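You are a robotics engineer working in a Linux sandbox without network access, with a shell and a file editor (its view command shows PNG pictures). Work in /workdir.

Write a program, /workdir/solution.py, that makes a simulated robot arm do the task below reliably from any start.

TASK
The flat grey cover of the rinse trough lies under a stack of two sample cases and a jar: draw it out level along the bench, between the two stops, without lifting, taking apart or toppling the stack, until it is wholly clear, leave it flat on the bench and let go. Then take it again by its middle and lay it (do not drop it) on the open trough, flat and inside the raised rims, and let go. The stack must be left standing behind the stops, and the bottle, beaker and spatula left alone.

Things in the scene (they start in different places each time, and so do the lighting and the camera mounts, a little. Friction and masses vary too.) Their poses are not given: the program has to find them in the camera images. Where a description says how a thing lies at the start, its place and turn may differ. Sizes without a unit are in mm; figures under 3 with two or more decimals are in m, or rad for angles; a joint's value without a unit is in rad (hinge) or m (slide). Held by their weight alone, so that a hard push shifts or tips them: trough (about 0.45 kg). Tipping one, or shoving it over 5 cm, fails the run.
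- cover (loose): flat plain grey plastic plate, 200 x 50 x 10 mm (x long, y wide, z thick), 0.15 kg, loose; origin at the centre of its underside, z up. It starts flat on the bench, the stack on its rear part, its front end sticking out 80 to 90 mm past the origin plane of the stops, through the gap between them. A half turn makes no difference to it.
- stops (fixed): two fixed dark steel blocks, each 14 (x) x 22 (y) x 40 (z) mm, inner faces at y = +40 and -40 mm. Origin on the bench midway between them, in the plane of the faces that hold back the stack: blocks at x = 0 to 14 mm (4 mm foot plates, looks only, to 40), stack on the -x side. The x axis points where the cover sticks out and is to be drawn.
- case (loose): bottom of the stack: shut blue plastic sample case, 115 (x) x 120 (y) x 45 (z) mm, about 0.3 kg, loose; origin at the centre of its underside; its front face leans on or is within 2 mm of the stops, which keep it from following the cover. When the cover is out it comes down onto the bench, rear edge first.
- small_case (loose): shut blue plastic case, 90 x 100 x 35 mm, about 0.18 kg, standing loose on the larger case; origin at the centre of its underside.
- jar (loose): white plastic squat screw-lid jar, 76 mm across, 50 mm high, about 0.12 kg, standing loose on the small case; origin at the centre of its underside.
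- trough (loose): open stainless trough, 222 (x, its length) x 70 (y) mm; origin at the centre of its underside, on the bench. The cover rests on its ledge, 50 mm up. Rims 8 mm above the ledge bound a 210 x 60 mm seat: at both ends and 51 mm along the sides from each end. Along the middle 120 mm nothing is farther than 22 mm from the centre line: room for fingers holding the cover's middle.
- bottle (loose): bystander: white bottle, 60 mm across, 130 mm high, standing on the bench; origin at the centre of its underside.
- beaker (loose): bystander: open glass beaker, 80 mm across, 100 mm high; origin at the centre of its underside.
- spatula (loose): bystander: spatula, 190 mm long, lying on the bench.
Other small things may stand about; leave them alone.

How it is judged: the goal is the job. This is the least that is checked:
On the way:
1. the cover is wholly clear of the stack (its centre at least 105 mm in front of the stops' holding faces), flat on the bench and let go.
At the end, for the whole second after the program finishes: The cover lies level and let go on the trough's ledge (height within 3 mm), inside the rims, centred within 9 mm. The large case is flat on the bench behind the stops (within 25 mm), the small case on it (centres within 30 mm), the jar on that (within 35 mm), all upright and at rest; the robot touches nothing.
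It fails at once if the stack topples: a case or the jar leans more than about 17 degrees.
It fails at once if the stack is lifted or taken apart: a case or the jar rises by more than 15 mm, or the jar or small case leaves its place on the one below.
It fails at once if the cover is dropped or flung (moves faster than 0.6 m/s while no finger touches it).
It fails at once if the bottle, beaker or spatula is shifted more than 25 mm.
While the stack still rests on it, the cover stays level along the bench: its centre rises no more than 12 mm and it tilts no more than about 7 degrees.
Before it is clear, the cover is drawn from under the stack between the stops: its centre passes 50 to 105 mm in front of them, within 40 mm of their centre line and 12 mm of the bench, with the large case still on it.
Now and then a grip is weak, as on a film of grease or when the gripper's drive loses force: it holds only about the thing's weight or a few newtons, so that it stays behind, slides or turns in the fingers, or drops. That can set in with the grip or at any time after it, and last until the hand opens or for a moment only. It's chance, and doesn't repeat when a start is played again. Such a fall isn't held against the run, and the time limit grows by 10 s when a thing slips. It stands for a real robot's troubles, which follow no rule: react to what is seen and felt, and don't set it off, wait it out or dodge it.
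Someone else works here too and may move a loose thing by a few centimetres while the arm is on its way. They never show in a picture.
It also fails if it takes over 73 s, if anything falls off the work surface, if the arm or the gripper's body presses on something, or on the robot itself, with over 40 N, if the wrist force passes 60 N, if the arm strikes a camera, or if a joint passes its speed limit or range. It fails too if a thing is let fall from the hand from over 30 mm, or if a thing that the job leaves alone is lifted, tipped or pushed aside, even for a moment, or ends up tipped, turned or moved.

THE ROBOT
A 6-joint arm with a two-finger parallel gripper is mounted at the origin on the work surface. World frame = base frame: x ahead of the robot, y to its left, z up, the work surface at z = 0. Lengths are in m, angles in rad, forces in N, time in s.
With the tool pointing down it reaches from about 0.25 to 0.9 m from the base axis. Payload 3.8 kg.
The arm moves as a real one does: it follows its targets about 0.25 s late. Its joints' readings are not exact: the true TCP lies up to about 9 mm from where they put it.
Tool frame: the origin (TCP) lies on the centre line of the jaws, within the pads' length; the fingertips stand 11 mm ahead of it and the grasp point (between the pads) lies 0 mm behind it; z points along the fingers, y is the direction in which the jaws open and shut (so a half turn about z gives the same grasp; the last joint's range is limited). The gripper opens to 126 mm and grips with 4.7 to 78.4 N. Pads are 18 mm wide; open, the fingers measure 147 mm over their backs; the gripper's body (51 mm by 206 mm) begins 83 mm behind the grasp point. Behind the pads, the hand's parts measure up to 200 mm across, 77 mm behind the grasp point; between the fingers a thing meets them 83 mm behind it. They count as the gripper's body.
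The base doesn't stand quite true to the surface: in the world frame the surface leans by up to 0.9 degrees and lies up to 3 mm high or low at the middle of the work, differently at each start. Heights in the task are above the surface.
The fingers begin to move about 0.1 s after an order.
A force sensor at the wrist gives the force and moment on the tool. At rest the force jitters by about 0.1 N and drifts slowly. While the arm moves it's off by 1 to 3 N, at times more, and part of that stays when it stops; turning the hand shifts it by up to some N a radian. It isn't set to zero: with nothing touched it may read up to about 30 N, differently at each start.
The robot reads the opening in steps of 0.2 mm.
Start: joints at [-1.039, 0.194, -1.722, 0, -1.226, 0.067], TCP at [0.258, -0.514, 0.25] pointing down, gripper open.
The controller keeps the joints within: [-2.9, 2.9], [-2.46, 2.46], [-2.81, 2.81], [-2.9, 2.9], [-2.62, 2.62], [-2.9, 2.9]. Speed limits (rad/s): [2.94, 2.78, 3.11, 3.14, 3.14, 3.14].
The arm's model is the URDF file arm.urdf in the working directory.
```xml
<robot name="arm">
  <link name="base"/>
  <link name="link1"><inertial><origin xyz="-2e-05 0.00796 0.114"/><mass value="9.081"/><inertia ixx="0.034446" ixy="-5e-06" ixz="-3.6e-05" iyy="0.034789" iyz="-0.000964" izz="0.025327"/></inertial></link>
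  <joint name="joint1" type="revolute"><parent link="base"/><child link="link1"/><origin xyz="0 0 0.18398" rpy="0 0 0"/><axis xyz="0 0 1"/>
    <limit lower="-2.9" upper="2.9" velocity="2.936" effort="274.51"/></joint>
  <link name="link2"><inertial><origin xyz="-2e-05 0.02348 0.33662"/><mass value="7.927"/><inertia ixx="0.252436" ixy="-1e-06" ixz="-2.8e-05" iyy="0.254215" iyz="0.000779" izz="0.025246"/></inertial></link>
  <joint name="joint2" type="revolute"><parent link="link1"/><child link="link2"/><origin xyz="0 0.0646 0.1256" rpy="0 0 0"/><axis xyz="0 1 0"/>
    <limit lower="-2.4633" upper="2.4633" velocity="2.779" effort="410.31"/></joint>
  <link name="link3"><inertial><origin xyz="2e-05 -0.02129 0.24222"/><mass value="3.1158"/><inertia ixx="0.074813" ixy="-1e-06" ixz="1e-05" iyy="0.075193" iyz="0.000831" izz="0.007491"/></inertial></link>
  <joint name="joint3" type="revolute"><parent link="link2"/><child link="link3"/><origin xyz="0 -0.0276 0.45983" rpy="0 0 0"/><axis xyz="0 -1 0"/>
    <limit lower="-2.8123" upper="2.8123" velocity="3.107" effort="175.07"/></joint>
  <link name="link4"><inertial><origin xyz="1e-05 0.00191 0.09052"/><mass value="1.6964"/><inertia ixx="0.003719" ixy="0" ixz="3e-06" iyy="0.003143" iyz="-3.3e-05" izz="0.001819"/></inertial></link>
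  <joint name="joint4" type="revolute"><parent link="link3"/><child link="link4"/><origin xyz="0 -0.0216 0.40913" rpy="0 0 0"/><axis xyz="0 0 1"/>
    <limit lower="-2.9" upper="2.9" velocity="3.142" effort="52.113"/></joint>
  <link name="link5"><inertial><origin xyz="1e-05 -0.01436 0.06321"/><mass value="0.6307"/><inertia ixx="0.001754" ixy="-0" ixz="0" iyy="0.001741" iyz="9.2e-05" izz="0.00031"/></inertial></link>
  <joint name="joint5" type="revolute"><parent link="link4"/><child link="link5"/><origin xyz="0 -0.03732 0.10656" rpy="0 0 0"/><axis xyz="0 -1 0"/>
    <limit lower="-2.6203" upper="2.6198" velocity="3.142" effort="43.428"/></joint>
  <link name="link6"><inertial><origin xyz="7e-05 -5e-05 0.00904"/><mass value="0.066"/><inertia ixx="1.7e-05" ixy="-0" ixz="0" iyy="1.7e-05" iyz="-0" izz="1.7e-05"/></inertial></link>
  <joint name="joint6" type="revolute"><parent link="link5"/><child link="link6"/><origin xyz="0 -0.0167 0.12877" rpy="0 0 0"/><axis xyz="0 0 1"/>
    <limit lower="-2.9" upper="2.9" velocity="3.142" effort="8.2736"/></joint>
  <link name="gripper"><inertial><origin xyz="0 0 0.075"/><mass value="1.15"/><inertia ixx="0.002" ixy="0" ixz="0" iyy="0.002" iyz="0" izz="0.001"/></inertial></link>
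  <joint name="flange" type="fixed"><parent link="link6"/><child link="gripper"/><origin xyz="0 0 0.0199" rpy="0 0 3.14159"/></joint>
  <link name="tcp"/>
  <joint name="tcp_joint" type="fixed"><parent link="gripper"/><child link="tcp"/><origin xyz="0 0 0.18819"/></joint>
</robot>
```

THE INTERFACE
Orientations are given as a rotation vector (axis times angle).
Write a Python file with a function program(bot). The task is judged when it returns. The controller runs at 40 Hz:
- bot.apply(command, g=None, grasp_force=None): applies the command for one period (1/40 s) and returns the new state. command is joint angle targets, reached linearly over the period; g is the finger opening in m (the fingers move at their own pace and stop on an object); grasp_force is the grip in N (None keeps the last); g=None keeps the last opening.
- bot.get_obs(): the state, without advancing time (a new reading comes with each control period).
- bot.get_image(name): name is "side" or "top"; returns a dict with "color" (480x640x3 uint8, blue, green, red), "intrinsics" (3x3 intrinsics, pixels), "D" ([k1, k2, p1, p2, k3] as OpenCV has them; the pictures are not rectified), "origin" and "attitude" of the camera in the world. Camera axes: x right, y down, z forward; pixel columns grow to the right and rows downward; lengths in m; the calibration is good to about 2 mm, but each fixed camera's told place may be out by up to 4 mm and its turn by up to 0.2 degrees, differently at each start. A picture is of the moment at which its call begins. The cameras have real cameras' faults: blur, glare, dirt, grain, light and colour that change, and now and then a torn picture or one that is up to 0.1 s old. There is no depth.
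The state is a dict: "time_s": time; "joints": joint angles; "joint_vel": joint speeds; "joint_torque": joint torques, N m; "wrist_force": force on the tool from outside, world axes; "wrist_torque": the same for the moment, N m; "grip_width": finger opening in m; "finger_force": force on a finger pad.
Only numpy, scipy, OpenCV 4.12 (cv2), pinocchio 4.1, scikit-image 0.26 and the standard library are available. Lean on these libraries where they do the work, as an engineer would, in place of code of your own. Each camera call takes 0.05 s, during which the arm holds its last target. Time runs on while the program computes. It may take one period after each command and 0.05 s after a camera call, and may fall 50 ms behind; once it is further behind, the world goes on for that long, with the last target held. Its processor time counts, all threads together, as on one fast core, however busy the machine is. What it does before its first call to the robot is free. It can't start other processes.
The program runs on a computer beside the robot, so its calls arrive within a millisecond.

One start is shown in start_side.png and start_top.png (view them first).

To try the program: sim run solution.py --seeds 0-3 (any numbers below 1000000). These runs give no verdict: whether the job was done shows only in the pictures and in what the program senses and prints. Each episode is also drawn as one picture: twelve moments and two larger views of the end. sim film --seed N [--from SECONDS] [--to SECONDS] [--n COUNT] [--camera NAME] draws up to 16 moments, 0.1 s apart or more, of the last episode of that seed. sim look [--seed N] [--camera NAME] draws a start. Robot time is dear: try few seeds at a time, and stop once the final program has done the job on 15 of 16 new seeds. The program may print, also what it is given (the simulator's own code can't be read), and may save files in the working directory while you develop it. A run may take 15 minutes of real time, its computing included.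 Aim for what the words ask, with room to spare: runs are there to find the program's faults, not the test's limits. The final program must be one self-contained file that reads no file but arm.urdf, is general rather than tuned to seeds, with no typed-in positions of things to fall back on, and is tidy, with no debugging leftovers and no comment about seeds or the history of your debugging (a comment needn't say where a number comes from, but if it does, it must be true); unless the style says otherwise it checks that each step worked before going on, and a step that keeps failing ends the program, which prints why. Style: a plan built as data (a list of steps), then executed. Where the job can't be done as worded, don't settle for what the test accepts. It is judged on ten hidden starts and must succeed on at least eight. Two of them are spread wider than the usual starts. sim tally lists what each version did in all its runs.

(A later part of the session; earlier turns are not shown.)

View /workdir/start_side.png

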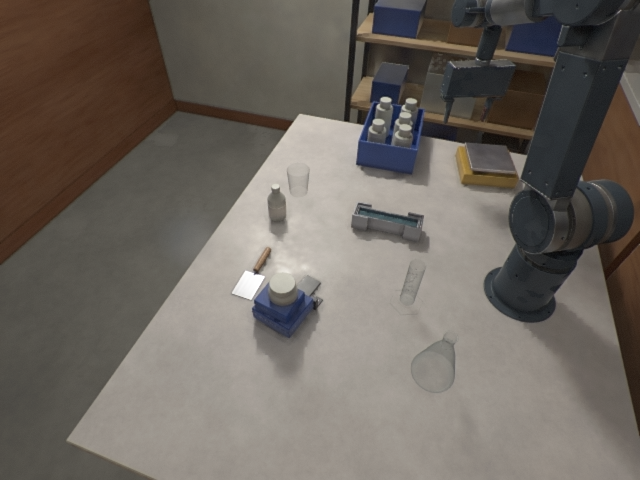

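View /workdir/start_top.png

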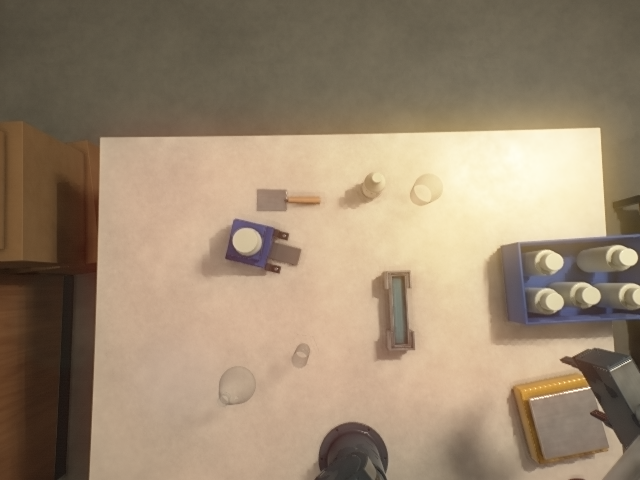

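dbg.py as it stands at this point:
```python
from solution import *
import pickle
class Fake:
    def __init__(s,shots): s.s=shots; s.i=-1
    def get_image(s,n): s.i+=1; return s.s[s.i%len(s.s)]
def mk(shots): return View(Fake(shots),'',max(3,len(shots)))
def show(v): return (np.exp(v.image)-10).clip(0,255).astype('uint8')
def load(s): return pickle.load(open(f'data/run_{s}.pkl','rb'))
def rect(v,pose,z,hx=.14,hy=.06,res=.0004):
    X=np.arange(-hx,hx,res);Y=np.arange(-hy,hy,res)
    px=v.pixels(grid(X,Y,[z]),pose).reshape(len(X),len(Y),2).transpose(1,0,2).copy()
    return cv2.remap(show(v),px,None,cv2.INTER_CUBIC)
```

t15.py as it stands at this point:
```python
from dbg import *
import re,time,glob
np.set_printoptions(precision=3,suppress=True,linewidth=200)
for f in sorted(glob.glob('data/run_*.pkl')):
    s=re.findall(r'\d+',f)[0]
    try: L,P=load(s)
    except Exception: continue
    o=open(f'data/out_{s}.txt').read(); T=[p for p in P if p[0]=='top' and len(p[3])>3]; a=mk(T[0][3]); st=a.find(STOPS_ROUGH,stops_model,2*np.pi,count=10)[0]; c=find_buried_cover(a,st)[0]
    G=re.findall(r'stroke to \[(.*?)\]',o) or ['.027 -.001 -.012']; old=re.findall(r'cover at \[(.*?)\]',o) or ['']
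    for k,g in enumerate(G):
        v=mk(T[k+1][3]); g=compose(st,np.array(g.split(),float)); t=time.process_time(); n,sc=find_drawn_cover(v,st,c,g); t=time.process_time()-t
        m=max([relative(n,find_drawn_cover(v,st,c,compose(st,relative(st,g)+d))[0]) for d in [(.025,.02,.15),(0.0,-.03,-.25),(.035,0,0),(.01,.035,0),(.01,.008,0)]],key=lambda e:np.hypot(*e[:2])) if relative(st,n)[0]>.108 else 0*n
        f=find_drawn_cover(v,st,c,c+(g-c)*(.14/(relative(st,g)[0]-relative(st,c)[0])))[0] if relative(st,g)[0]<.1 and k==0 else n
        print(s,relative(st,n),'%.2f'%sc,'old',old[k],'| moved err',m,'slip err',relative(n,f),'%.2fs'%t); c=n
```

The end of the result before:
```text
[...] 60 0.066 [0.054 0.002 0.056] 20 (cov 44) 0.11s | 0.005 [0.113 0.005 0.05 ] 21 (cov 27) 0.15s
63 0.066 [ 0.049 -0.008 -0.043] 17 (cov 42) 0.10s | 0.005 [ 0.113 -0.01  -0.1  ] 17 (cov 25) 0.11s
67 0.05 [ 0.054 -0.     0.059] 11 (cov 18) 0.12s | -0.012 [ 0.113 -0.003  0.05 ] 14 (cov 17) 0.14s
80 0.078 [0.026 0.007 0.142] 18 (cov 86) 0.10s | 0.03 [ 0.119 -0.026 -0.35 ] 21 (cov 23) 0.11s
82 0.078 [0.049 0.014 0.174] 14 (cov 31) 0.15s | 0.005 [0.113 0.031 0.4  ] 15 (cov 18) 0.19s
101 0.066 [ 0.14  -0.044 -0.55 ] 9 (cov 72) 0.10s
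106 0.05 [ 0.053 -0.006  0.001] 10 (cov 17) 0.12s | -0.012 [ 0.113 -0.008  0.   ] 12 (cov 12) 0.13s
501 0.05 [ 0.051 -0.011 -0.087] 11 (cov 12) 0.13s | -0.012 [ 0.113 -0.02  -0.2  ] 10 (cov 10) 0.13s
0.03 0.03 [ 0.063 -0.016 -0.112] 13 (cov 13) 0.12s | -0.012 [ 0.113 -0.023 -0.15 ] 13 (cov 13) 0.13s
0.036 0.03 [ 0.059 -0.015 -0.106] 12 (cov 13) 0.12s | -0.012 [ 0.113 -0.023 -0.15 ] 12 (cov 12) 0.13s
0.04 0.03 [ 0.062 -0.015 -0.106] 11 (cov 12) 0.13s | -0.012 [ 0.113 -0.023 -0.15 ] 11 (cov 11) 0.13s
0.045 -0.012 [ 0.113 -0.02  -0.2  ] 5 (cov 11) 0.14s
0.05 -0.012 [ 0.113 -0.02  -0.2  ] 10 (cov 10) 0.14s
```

```bash
cd /workdir && cat inject.py goi.sh lg.py; ./goi.sh 501
```

```text
PLAN[:]=PLAN[:7]
#!/bin/bash
one(){ s=$1; (cat solution.py; echo "SEED=$s"; cat inject.py spy.py) > dev_$s.py; sim run dev_$s.py --seeds $s > data/out_$s.txt 2>&1; rm dev_$s.py; }
export -f one
echo "$@" | xargs -n1 -P3 bash -c 'one $0'
for s in "$@"; do grep -v -e ': done' -e printed -e '^1 run' data/out_$s.txt | sed 's/ reading.*//; s/(forces smoothed.*limit)//'; done
from dbg import *
from plot import plot
import sys
L,P=load(sys.argv[1]); a,b=map(float,sys.argv[2:4]); L=L[(L[:,0]>a)&(L[:,0]<b)]
m=pin.buildModelFromUrdf('arm.urdf');d=m.createData();f=m.getFrameId('tcp')
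def fk(q): pin.framesForwardKinematics(m,d,q); return d.oMf[f].translation.copy()
C=np.array([fk(q) for q in L[:,1:7]]);M=np.array([fk(q) for q in L[:,7:13]]); z0=M[:,2].min()
plot(L[:,0],[('F',(L[:,13:16]-L[0,13:16]).clip(-10,25)),('T',(L[:,16:19]-L[0,16:19]).clip(-1,1)),('z',np.c_[C[:,2],M[:,2]].clip(z0-.004,z0+.012)*1000),('j123 err',(L[:,1:4]-L[:,7:10]).clip(-.015,.015)*1000),('j456 err',(L[:,4:7]-L[:,10:13]).clip(-.015,.015)*1000),('w',L[:,19]),('ff',L[:,20])],H=190)
seed 501: ran (22.28 s, 3.08 s of it while the program computed)
  peaks : {'wrist_N': 12.33, 'joint_speed': 0.6}
             the next stroke goes to 51 mm and leaves 11 mm of room
    The cover is on the trough.
seed 501 drawn, picture: /workdir/pics/film_54_501.png
```

```bash
cd /workdir && cat data/out_501.txt; cat > t18.py <<'E'
from dbg import *
np.set_printoptions(precision=4,suppress=True,linewidth=200)
L,P=load(501)
T=[p for p in P if p[0]=='top' and len(p[3])>3]
a=mk(T[0][3]); st=a.find(STOPS_ROUGH,stops_model,2*np.pi,count=10)[0]; c=find_buried_cover(a,st)[0]; print(relative(st,c))
b=mk(T[1][3]); print(relative(st,find_drawn_cover(b,st,c,compose(st,(.051,-.011,-.087)))[0]))
m=pin.buildModelFromUrdf('arm.urdf');d=m.createData();f=m.getFrameId('tcp')
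def fk(q): pin.framesForwardKinematics(m,d,q); return d.oMf[f].translation.copy()
for r in L[(L[:,0]>13.5)&(L[:,0]<16.8)][::3]: print('%.2f'%r[0],relative(st,fk(r[1:7]))[:2],relative(st,fk(r[7:13]))[:2],fk(r[7:13])[2].round(4),(r[13:16]-L[0,13:16]).round(1),r[19:21])
cv2.imwrite('z.png',np.vstack([rect(v,compose(st,(.06,0,0)),.01,.16,.08) for v in (a,b)]))
E
python3 t18.py
```

View /workdir/z.png

```text
seed 501: ran (22.28 s, 3.08 s of it while the program computed)
  peaks (forces smoothed over 0.04 s; joint_speed as a share of its limit): {'wrist_N': 12.33, 'joint_speed': 0.6}
  printed:
      2.4 s  survey the bench: done
             the next stroke goes to 51 mm and leaves 11 mm of room
      2.5 s  plan the draw: done
      8.2 s  feel the bench: done
     14.6 s  take the cover's end: done
     16.1 s  draw it out: done
     19.1 s  leave it on the bench: done
     21.0 s  look at it: done
    The cover is on the trough.
seed 501 drawn, picture: /workdir/pics/film_54_501.png
1 run
[-0.0101  0.0056  0.0255]
[ 0.0496 -0.0125 -0.128 ]
13.53 [0.0481 0.0126] [0.0397 0.0078] 0.0176 [ 0.6  0.4 -0.2] [0.0701 0.    ]
13.60 [0.0397 0.0139] [0.0396 0.0088] 0.0178 [ 0.2  0.2 -0. ] [0.0701 0.    ]
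13.68 [0.0396 0.0152] [0.0393 0.0107] 0.0184 [-0.1  0.2  0.3] [0.0701 0.    ]
13.75 [0.0396 0.0158] [0.0391 0.0126] 0.0189 [0.2 0.6 0.4] [0.0701 0.    ]
13.82 [0.0396 0.0159] [0.0389 0.0141] 0.0189 [ 0.3 -0.1  0.2] [0.0701 0.    ]
13.90 [0.0396 0.0159] [0.0388 0.015 ] 0.0186 [0.  0.3 0.6] [0.0701 0.    ]
13.97 [0.0396 0.0159] [0.0387 0.0154] 0.0183 [-0.1  0.3  0.7] [0.0701 0.    ]
14.05 [0.0396 0.0159] [0.0387 0.0155] 0.0181 [-0.1  0.1  0.5] [0.0701 0.    ]
14.12 [0.0396 0.0159] [0.0387 0.0156] 0.0181 [-0.2  0.   0.3] [0.0701 0.    ]
14.20 [0.0396 0.0159] [0.0387 0.0157] 0.0181 [-0.5  0.   0.2] [0.0701 0.    ]
14.28 [0.0396 0.0159] [0.039  0.0158] 0.0182 [0.  0.4 0.2] [0.0701 0.    ]
14.35 [0.0396 0.0159] [0.0394 0.0159] 0.0182 [0.1 0.1 0.5] [0.0701 0.    ]
14.43 [0.0396 0.0159] [0.0397 0.0159] 0.0182 [0.2 0.1 0.3] [0.0651 0.    ]
14.50 [0.0396 0.0159] [0.0398 0.0157] 0.0182 [-1.2 -1.5  0.9] [0.051  0.8716]
14.57 [0.0391 0.0199] [0.0399 0.0157] 0.0182 [-0.3  0.6  0.8] [ 0.0498 19.9896]
14.65 [0.0397 0.0153] [0.0399 0.0157] 0.0182 [-0.2  0.7  0.9] [ 0.0498 19.9902]
14.72 [0.0397 0.0153] [0.0399 0.0157] 0.0182 [-0.3  0.7  0.9] [ 0.0498 19.99  ]
14.80 [0.0396 0.0159] [0.0399 0.0157] 0.0182 [-0.3  0.5  0.7] [ 0.0498 19.9901]
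14.88 [0.0399 0.0158] [0.0399 0.0157] 0.0182 [-0.3  0.5  0.8] [ 0.0498 19.9903]
14.95 [0.0437 0.0109] [0.0399 0.0157] 0.0182 [-0.1  0.7  0.8] [ 0.0498 19.9906]
15.03 [0.0509 0.0157] [0.04   0.0157] 0.0182 [-0.5  3.1  0.9] [ 0.0498 19.9917]
15.10 [0.0636 0.0072] [0.0416 0.0155] 0.0182 [-0.1  3.1  0.1] [ 0.0498 19.9968]
15.18 [0.0772 0.0022] [0.0459 0.0138] 0.0182 [ 0.4  5.4 -2.7] [ 0.0498 19.9995]
15.25 [ 0.0894 -0.0022] [0.0538 0.0109] 0.0183 [ 1.1  4.6 -2.9] [ 0.0498 19.9975]
15.32 [ 0.0975 -0.0052] [0.0646 0.0066] 0.0185 [ 1.6  3.7 -2.4] [ 0.0498 19.9989]
15.40 [ 0.1007 -0.0064] [0.0763 0.0023] 0.0189 [ 1.1  4.7 -2.7] [ 0.0498 19.9974]
15.47 [ 0.101  -0.0065] [ 0.0866 -0.0014] 0.0193 [ 0.5  3.6 -2.3] [ 0.0498 19.9956]
15.55 [ 0.101  -0.0065] [ 0.0938 -0.0037] 0.0196 [-0.2  2.7 -2. ] [ 0.0498 19.9937]
15.62 [ 0.101  -0.0065] [ 0.0977 -0.0049] 0.0197 [ 1.1  3.9 -1.2] [ 0.0498 19.9901]
15.70 [ 0.101  -0.0065] [ 0.0994 -0.0055] 0.0196 [-0.2  4.1 -1.2] [ 0.0498 19.9888]
15.78 [ 0.101  -0.0065] [ 0.0999 -0.0058] 0.0194 [ 0.   2.8 -1.3] [ 0.0498 19.9899]
15.85 [ 0.101  -0.0065] [ 0.1003 -0.006 ] 0.0192 [-0.1  1.9 -1.1] [ 0.0498 20.0008]
15.93 [ 0.101  -0.0065] [ 0.1004 -0.0061] 0.0192 [ 0.4  2.  -1.1] [ 0.0498 20.0014]
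16.00 [ 0.101  -0.0065] [ 0.1006 -0.0062] 0.0192 [ 0.3  2.  -1.1] [ 0.0498 20.    ]
16.07 [ 0.101  -0.0065] [ 0.1007 -0.0063] 0.0192 [ 0.6  2.1 -1. ] [ 0.0498 20.0015]
16.15 [ 0.101  -0.0065] [ 0.1007 -0.0063] 0.0192 [ 0.5  1.7 -1.3] [ 0.0498 19.999 ]
16.23 [ 0.101  -0.0065] [ 0.1008 -0.0064] 0.0192 [ 0.5  2.  -1.2] [ 0.0498 20.0019]
16.30 [ 0.101  -0.0065] [ 0.1009 -0.0064] 0.0192 [-0.   0.1  0.1] [0.0512 0.    ]
16.38 [ 0.101  -0.0065] [ 0.101  -0.0064] 0.0193 [-0.2  0.  -0. ] [0.0601 0.    ]
16.45 [ 0.101  -0.0065] [ 0.1011 -0.0064] 0.0193 [ 0.   0.2 -0.1] [0.0716 0.    ]
16.52 [ 0.101  -0.0065] [ 0.1012 -0.0064] 0.0193 [-0.1  0.1  0.2] [0.0822 0.    ]
16.60 [ 0.101  -0.0065] [ 0.1012 -0.0064] 0.0193 [-0.1  0.1  0.1] [0.0853 0.    ]
16.68 [ 0.1012 -0.0104] [ 0.1012 -0.0064] 0.0193 [0.  0.1 0. ] [0.0859 0.    ]
16.75 [ 0.1008 -0.0027] [ 0.1012 -0.0064] 0.0193 [-0.  -0.   0.1] [0.086 0.   ]
```

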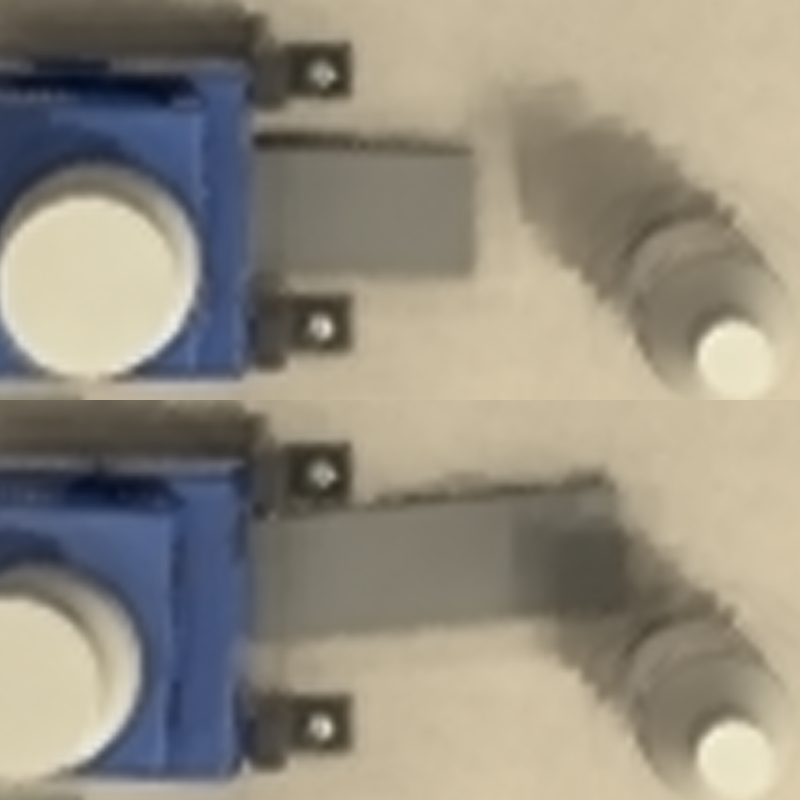

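```bash
cd /workdir && sim run solution.py --seeds 600-603 | tee data/val_a.txt | grep -v -e ': done' -e printed | sed 's/(forces smoothed.*limit)//'
```

```text
seed 600: ran (42.6 s, 4.0 s of it while the program computed)
  peaks : {'wrist_N': 14.01, 'joint_speed': 0.64}
             the next stroke goes to 126 mm and leaves 17 mm of room
             the cover came to rest +1.8 mm from the ledge's expected height
    The cover is on the trough.
seed 601: ran (54.42 s, 4.32 s of it while the program computed)
  peaks : {'wrist_N': 16.39, 'joint_speed': 0.63}
             the next stroke goes to 126 mm and leaves 34 mm of room
     15.2 s  draw it out: the cover slipped out of the fingers
     19.8 s  check it is clear: the cover's centre is only -8 mm in front of the stops
             the next stroke goes to 126 mm and leaves 31 mm of room
             the cover came to rest +0.5 mm from the ledge's expected height
    The cover is on the trough.
seed 602: ran (42.32 s, 3.62 s of it while the program computed)
  peaks : {'wrist_N': 15.27, 'joint_speed': 0.69}
             the next stroke goes to 126 mm and leaves 20 mm of room
             the cover came to rest +0.5 mm from the ledge's expected height
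    The cover is on the trough.
seed 603: ran (43.18 s, 4.65 s of it while the program computed)
  peaks : {'wrist_N': 22.7, 'joint_speed': 0.71}
             the next stroke goes to 126 mm and leaves 32 mm of room
             the cover came to rest +1.2 mm from the ledge's expected height
    The cover is on the trough.
seed 600 drawn, picture: /workdir/pics/film_58_600.png
seed 601 drawn, picture: /workdir/pics/film_58_601.png
seed 602 drawn, picture: /workdir/pics/film_58_602.png
seed 603 drawn, picture: /workdir/pics/film_58_603.png
4 run
```

```bash
cd /workdir && cat > ends.py <<'E'
import cv2,numpy as np,sys,glob,os
rows=[]
for s in sys.argv[1:]:
    f=max(glob.glob(f'pics/film_*_{s}.png'),key=os.path.getmtime); im=cv2.imread(f)
    first=cv2.resize(im[:225,:300],(600,450),interpolation=cv2.INTER_CUBIC)
    r=np.hstack([im[675:],first])[60:420].copy(); cv2.putText(r,s,(5,25),0,.8,(0,0,255),2); rows.append(r)
cv2.imwrite('z.png',np.vstack(rows))
E
python3 ends.py 600 601 602 603
```

View /workdir/z.png

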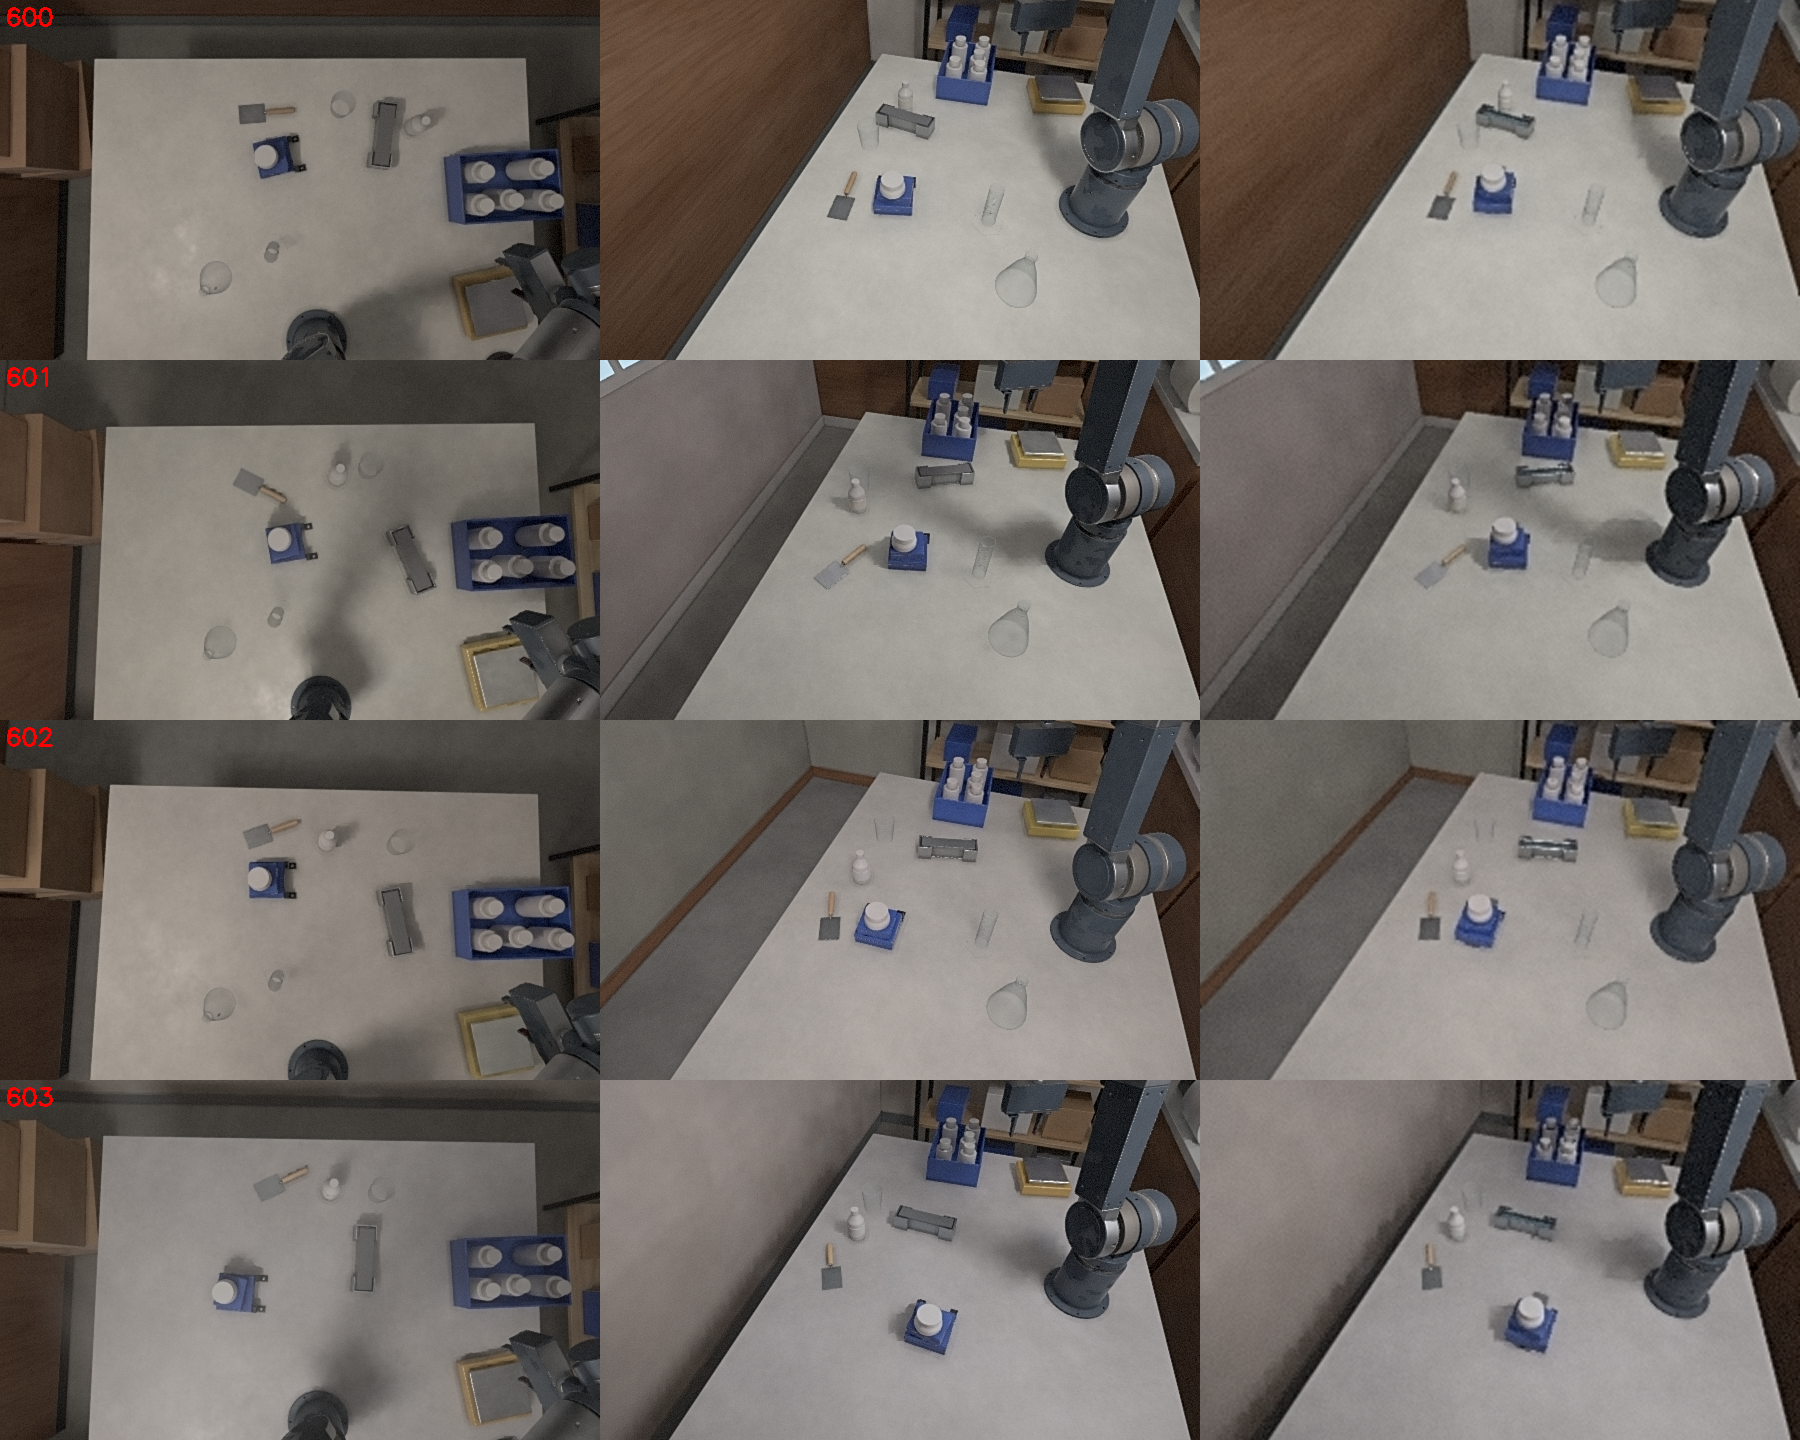

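```bash
cd /workdir && sim run solution.py --seeds 604-607 | tee data/val_b.txt | grep -v -e ': done' -e printed -e drawn, | sed 's/(forces smoothed.*limit)//'; python3 ends.py 604 605 606 607
```

View /workdir/z.png

```text
seed 604: ran (40.8 s, 3.3 s of it while the program computed)
  peaks : {'wrist_N': 22.06, 'joint_speed': 0.66}; upsets: ['trough was moved 19 mm at 14.5 s']
             the next stroke goes to 126 mm and leaves 30 mm of room
             the cover came to rest -0.9 mm from the ledge's expected height
    The cover is on the trough.
seed 605: stopped at 73.00 s: out of time (73.0 s, 5.33 s of it while the program computed)
  peaks : {'wrist_N': 25.29, 'joint_speed': 0.67}
             the next stroke goes to 126 mm and leaves 33 mm of room
     33.1 s  aim at the trough: the cover has turned in the fingers
     44.5 s  check it is seated: the cover is not in its seat
     57.1 s  aim at the trough: the cover has turned in the fingers
     69.0 s  check it is seated: the cover is not in its seat
seed 606: ran (56.42 s, 4.42 s of it while the program computed)
  peaks : {'wrist_N': 15.43, 'joint_speed': 0.65}; upsets: ['trough was moved 31 mm at 2.8 s']
             the next stroke goes to 126 mm and leaves 38 mm of room
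     15.0 s  draw it out: the cover slipped out of the fingers
     19.7 s  check it is clear: the cover's centre is only -12 mm in front of the stops
             the next stroke goes to 126 mm and leaves 38 mm of room
             the cover came to rest -0.1 mm from the ledge's expected height
    The cover is on the trough.
seed 607: ran (42.38 s, 3.67 s of it while the program computed)
  peaks : {'wrist_N': 18.4, 'joint_speed': 0.66}; upsets: ['trough was moved 21 mm at 3.6 s']
             the next stroke goes to 113 mm and leaves 13 mm of room
             the cover came to rest +0.2 mm from the ledge's expected height
    The cover is on the trough.
4 run
```

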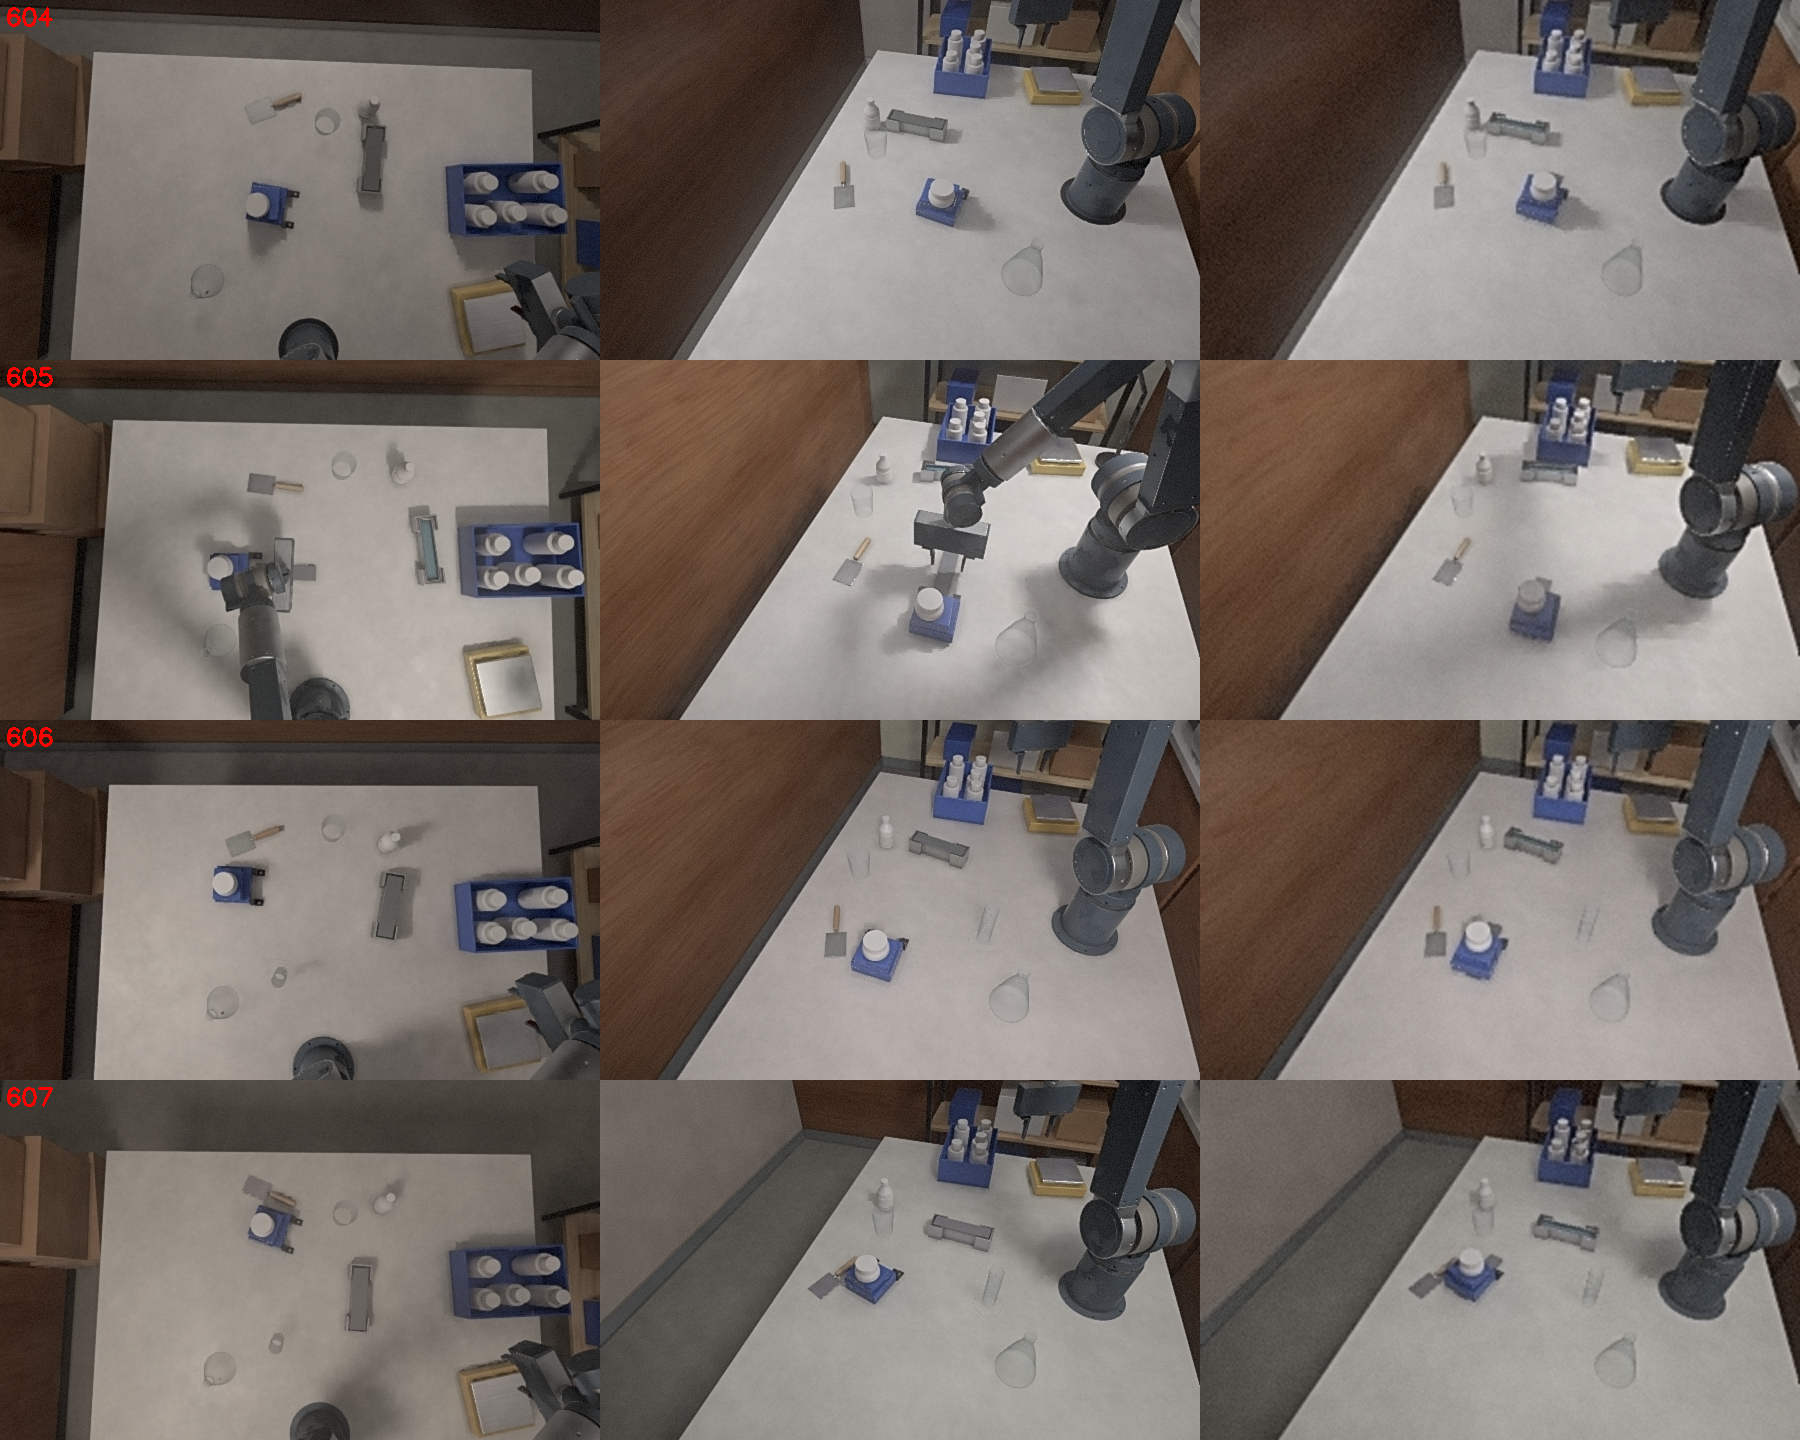

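```bash
cd /workdir && cat > inject.py <<'E'
PLAN[:]=PLAN[:10]+[Step("x",lambda j:(View(j.bot,"top"),View(j.bot,"side",4),print(j.arm.reading().tolist(),j.bench(j.trough),j.shift.tolist())),"x",0)]
E
./goi.sh 605; cat > t19.py <<'E'
from dbg import *
L,P=load(605)
T=[p for p in P if p[0]=='top'][-1]; S=[p for p in P if p[0]=='side'][-1]
a,b=show(mk(T[3])),show(mk(S[3]))
cv2.imwrite('z.png',np.hstack([a[200:800,600:1200],b[0:600,400:1000]]))
E
python3 t19.py
```

View /workdir/z.png

```text
seed 605: ran (34.98 s, 3.73 s of it while the program computed)
  peaks : {'wrist_N': 21.66, 'joint_speed': 0.65}
             the next stroke goes to 126 mm and leaves 33 mm of room
    [0.5359201988812178, -0.4346457371887087, 0.13177803844720914, 0.1997025134383572, 0.027511784650832167] 0.01078312906199681 [0.0028995559488327327, 5.074740967508928e-05, 0.0]
    The cover is on the trough.
seed 605 drawn, picture: /workdir/pics/film_63_605.png
```

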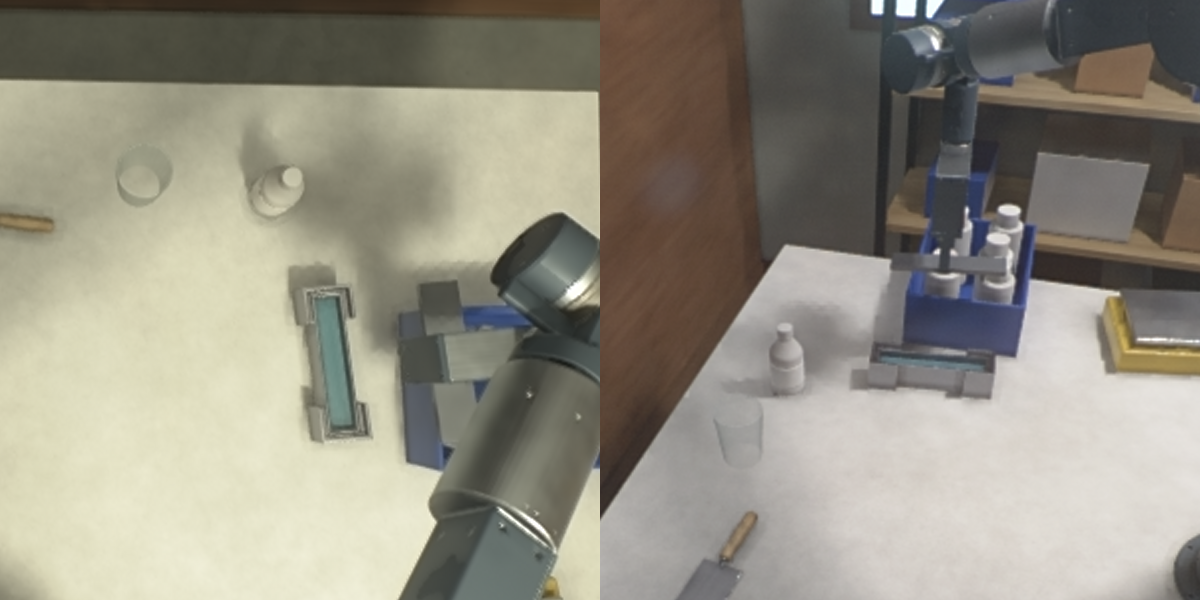

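```bash
cd /workdir && cat > t20.py <<'E'
from dbg import *
import glob,re
np.set_printoptions(precision=2,suppress=True,linewidth=200)
m=pin.buildModelFromUrdf('arm.urdf');d=m.createData();f=m.getFrameId('tcp')
def reading(q):
    pin.framesForwardKinematics(m,d,np.array(q)); fr=d.oMf[f]; r,_,y=pin.rpy.matrixToRpy(fr.rotation@np.diag([1.,-1,-1])); return np.r_[facing((*fr.translation[:2],y),q[0]-q[5]),fr.translation[2],r]
def cases():
  for fn in sorted(glob.glob('data/run_*.pkl')):
    s=re.findall(r'\d+',fn)[0]
    try: L,P=load(s)
    except Exception: continue
    for i,p in enumerate(P[:-1]):
        k=np.searchsorted(L[:,0],p[1])
        if p[0]=='top' and P[i+1][0]=='side' and k>5 and abs(L[k-1,19]-.05)<.004:
            zs=[reading(q)[3] for q in L[:k:2,7:13]]
            r=reading(p[2]); yield s,mk(p[3]),mk(P[i+1][3]),r,r[3]-min(zs)+TIP_AHEAD
if __name__=='__main__':
  ims=[]
  for s,top,side,r,z in cases():
    hand,roll=r[:3],r[4]
    cover,score=top.fit(held_cover_model(top.eye(hand),roll),hand,(.04,.016,.04),z)
    def match(view,pitch):
        model=held_cover_model(view.eye(hand),roll,pitch)
        pose,_=view.fit(model,np.r_[cover[:2],hand[2]],(.01,.014,.02),z,passes=2)
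        return view.score(model,pose,z,sharp=True)[0]
    ps=(-.5,-.35,-.22,-.11,0,.11,.22,.35,.5)
    print(s,'z %.3f'%z,'%.2f'%score,relative(cover,hand)*1000,np.array([match(top,p) for p in ps]),np.array([match(side,p) for p in ps]))
    row=[]
    for v in (top,side):
        im=show(v); mod=held_cover_model(v.eye(hand),roll); px=v.pixels(mod.points.mean(axis=1),cover,z)[0]
        c=px.mean(0).astype(int); im=cv2.resize(cv2.getRectSubPix(im,(220,220),(float(c[0]),float(c[1]))),None,fx=1.5,fy=1.5)
        for q in px[::3]: cv2.circle(im,tuple(((q-c+109.5)*1.5).astype(int)),1,(0,0,255),-1)
        row.append(im)
    cv2.putText(row[0],s,(5,20),0,.7,(0,0,255),2); ims.append(np.hstack(row))
  while len(ims)%3: ims.append(ims[0]*0)
  cv2.imwrite('z.png',np.vstack([np.hstack(ims[i:i+3]) for i in range(0,len(ims),3)]))
E
export OMP_NUM_THREADS=1 OPENBLAS_NUM_THREADS=1; python3 t20.py
```

View /workdir/z.png

```text
0 z 0.098 0.87 [ 3.96 -3.33 -8.  ] [1.2  1.31 0.99 1.51 1.63 1.61 1.35 1.05 0.95] [0.38 0.48 0.64 1.25 1.17 0.86 0.65 0.3  0.39]
101 z 0.200 0.86 [ 2.22 -2.38  9.  ] [0.92 1.1  1.2  1.37 1.4  1.32 0.86 0.76 0.77] [0.8  0.63 0.96 1.39 1.58 1.27 1.13 0.58 0.62]
101 z 0.200 0.80 [ 2.04 -2.46 20.  ] [0.93 1.02 1.16 1.29 1.31 1.08 0.78 0.68 0.75] [0.8  0.74 1.09 1.4  1.58 1.2  1.06 0.6  0.65]
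15 z 0.180 0.84 [ 2.36 -4.22 -9.  ] [1.04 0.88 0.97 1.56 1.63 1.65 1.26 0.98 0.93] [0.23 0.33 0.77 0.89 1.78 1.18 0.86 0.55 0.39]
18 z 0.198 0.94 [  3.91  -3.89 -23.  ] [0.6  0.91 1.15 1.24 1.47 1.47 1.08 0.83 0.75] [0.63 0.76 0.87 0.91 1.13 0.95 0.63 0.79 0.71]
29 z 0.108 0.87 [ 8.32 -2.82  9.  ] [0.89 1.12 1.42 1.57 1.58 1.53 1.09 1.05 1.07] [0.47 0.43 0.46 0.5  1.16 0.87 0.71 0.32 0.27]
3 z 0.100 0.92 [8.9 1.1 0. ] [0.86 0.96 1.36 1.67 1.7  1.49 1.2  1.16 0.94] [0.4  0.31 0.41 0.76 1.04 0.83 0.71 0.42 0.34]
4 z 0.142 0.99 [10.9  1.3  0. ] [1.14 1.29 1.73 2.07 2.1  2.1  1.36 1.07 1.07] [0.51 0.47 0.82 1.   1.23 0.92 0.66 0.35 0.37]
42 z 0.168 0.73 [-0.48 -2.01  9.  ] [0.77 1.07 1.25 1.29 1.52 1.5  1.11 1.02 0.93] [0.79 0.84 0.87 1.37 1.73 1.45 0.88 0.46 0.39]
605 z 0.195 0.78 [ 10.47   4.47 -41.  ] [0.71 0.7  0.84 1.09 1.21 1.24 1.16 0.89 0.62] [0.57 0.94 1.01 0.82 1.1  1.01 0.77 0.77 0.48]
82 z 0.170 1.00 [ 7.7   0.16 -5.  ] [1.01 1.4  1.65 2.2  2.25 2.25 1.45 1.17 1.09] [0.46 0.39 0.53 0.88 1.04 0.92 0.7  0.49 0.41]
```

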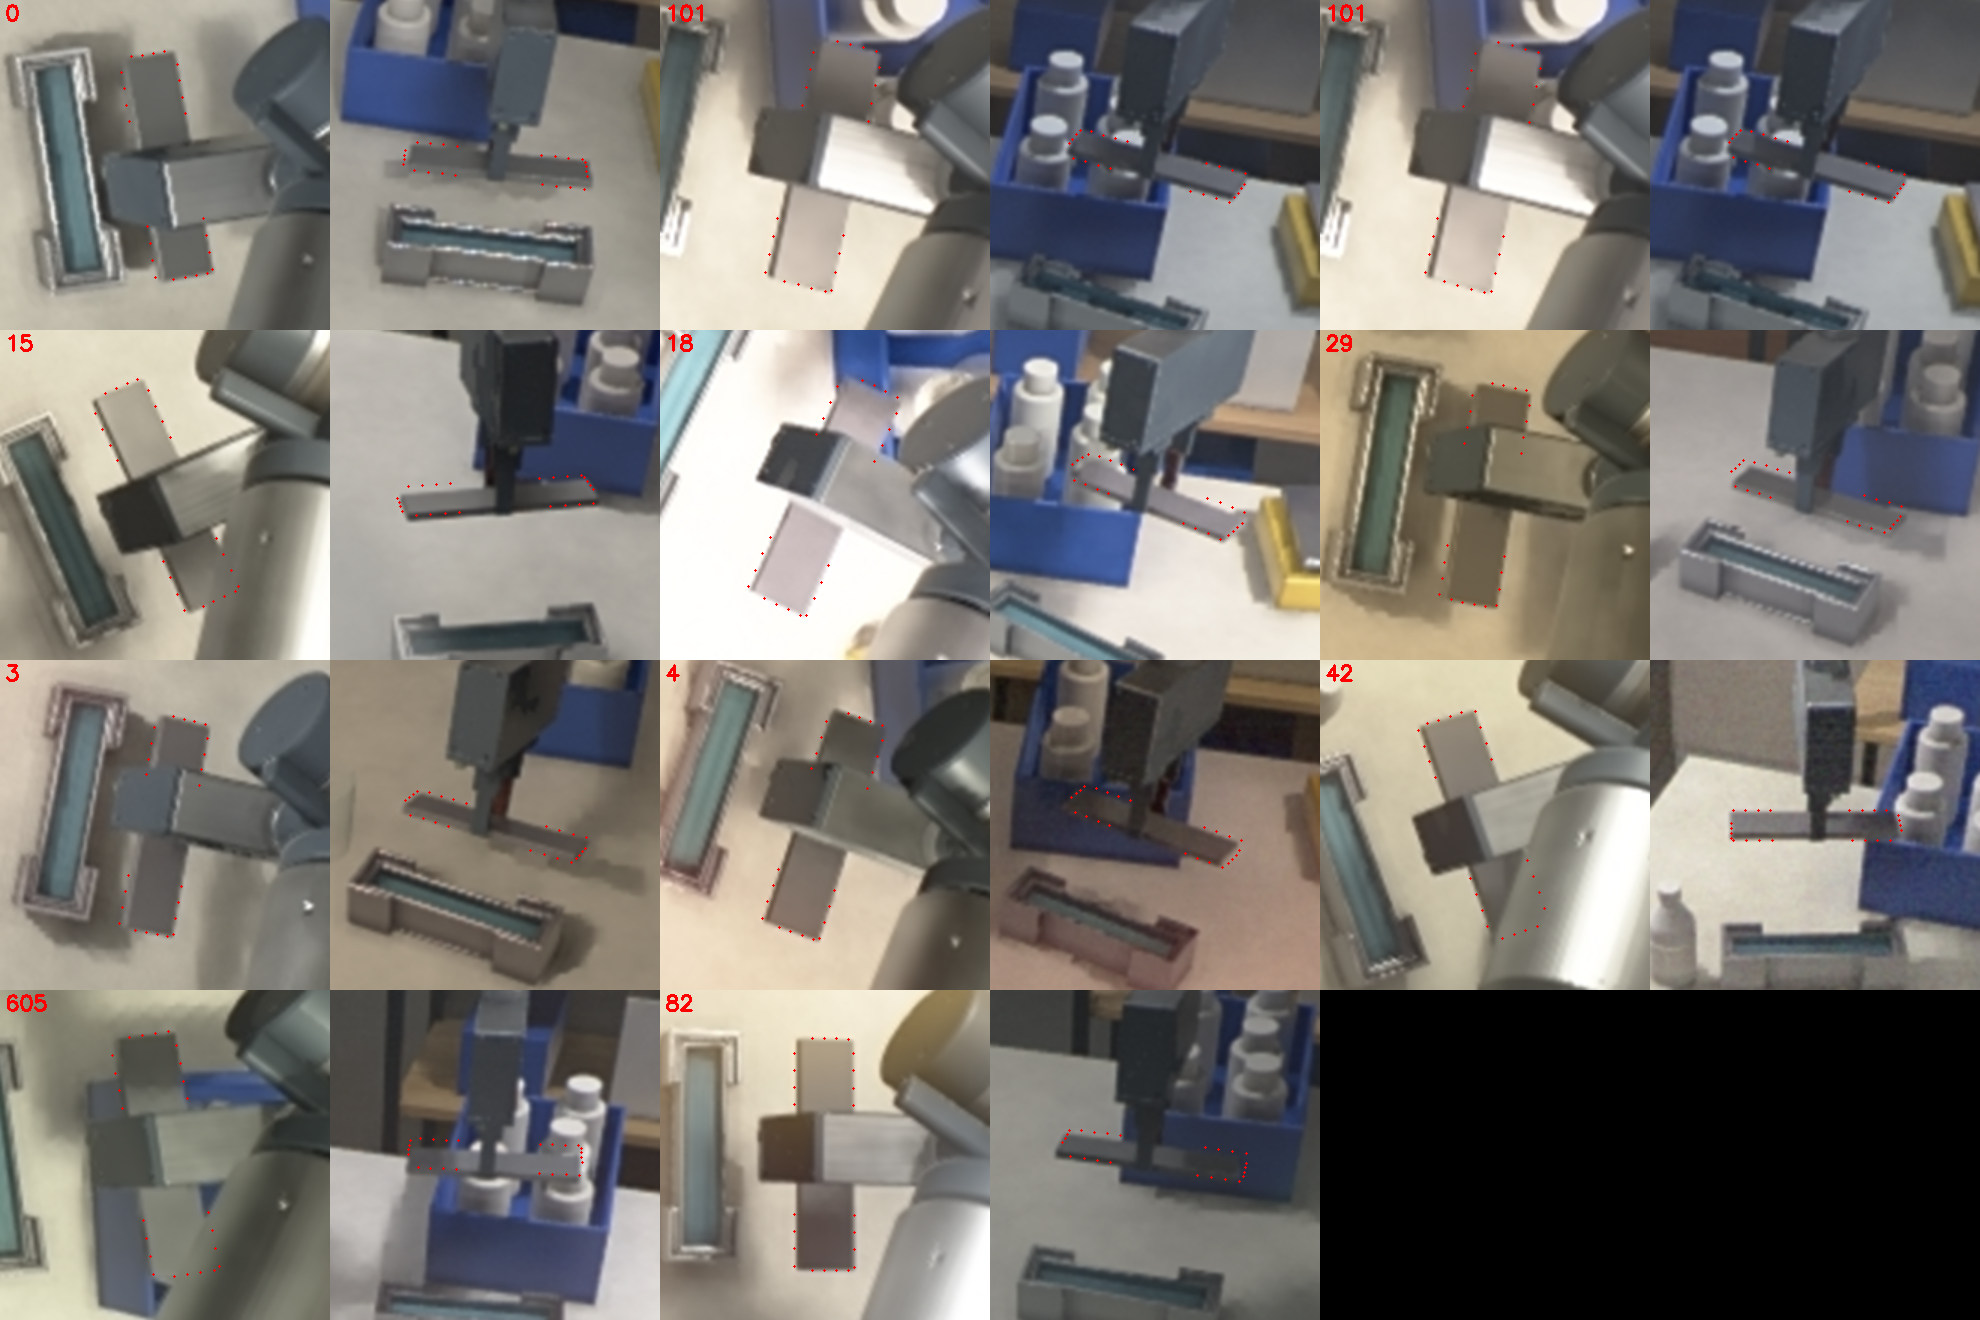

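```bash
cd /workdir && cat > t21.py <<'E'
from t20 import *
import time
for s,top,side,r,z0 in cases():
  out=[]
  for dz in (-.004,0,.005,.009):
    z=z0+dz; hand,roll=r[:3],r[4]
    cover,score=top.fit(held_cover_model(top.eye(hand),roll),hand,(.04,.016,.01),z)
    def match(view,pitch,reach):
        model=held_cover_model(view.eye(hand),roll,pitch)
        pose,_=view.fit(model,np.r_[cover[:2],hand[2]],reach,z,passes=2)
        return view.score(model,pose,z,sharp=True)[0]
    ps=(0,-.11,.11,-.5,-.35,-.22,.22,.35,.5)
    o=np.array([match(top,p,(.01,.014,.02))+match(side,p,(.01,.014,.02)) for p in ps])
    t=time.process_time()
    n=np.array([match(top,p,(.01,.028,.01))+match(side,p,(.01,.028,.01)) for p in ps]); t=time.process_time()-t
    out.append('%+.2f/%+.2f'%(o[1:].max()-o[0],n[3:].max()-n[:3].max()))
    if dz==0: rel=relative(cover,hand)*1000,round(float(score),2)
  print(s,out,rel,'%.2f'%t)
E
export OMP_NUM_THREADS=1 OPENBLAS_NUM_THREADS=1; python3 t21.py
```

```text
0 ['-0.09/-0.86', '-0.03/-0.82', '-0.08/-0.76', '+0.09/-0.84'] (array([ 3.97, -3.34, -9.  ]), 0.87) 0.09
101 ['-0.35/-0.67', '-0.21/-0.53', '-0.16/-0.35', '-0.14/-0.24'] (array([ 2.22, -2.38,  9.  ]), 0.86) 0.08
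101 ['-0.21/-0.53', '-0.19/-0.53', '-0.15/-0.41', '-0.12/-0.25'] (array([ 2.15, -2.66, 17.  ]), 0.8) 0.08
15 ['-0.58/-1.36', '-0.58/-1.36', '-0.56/-1.36', '-0.52/-1.32'] (array([ 2.36, -4.22, -9.  ]), 0.84) 0.09
18 ['-0.20/-0.65', '-0.18/-0.46', '-0.18/-0.36', '-0.25/-0.31'] (array([  3.74,  -3.77, -17.  ]), 0.94) 0.13
29 ['-0.39/-0.92', '-0.34/-0.89', '-0.27/-0.83', '-0.21/-0.78'] (array([ 8.32, -2.82,  9.  ]), 0.87) 0.12
3 ['-0.35/-0.97', '-0.32/-0.92', '-0.29/-0.87', '-0.25/-0.77'] (array([8.9, 1.1, 0. ]), 0.92) 0.09
4 ['-0.32/-0.92', '-0.27/-0.87', '-0.21/-0.77', '-0.16/-0.69'] (array([10.9,  1.3,  0. ]), 0.99) 0.08
42 ['-0.35/-0.90', '-0.30/-0.83', '-0.25/-0.75', '-0.19/-0.68'] (array([-0.48, -2.01,  9.  ]), 0.73) 0.09
605 ['-0.07/-0.49', '-0.07/-0.46', '-0.04/-0.43', '+0.34/-0.47'] (array([11.09,  1.56,  5.  ]), 0.77) 0.09
82 ['-0.13/-1.14', '-0.12/-1.09', '-0.08/-1.06', '-0.03/-0.99'] (array([ 7.7 ,  0.16, -5.  ]), 1.0) 0.08
```

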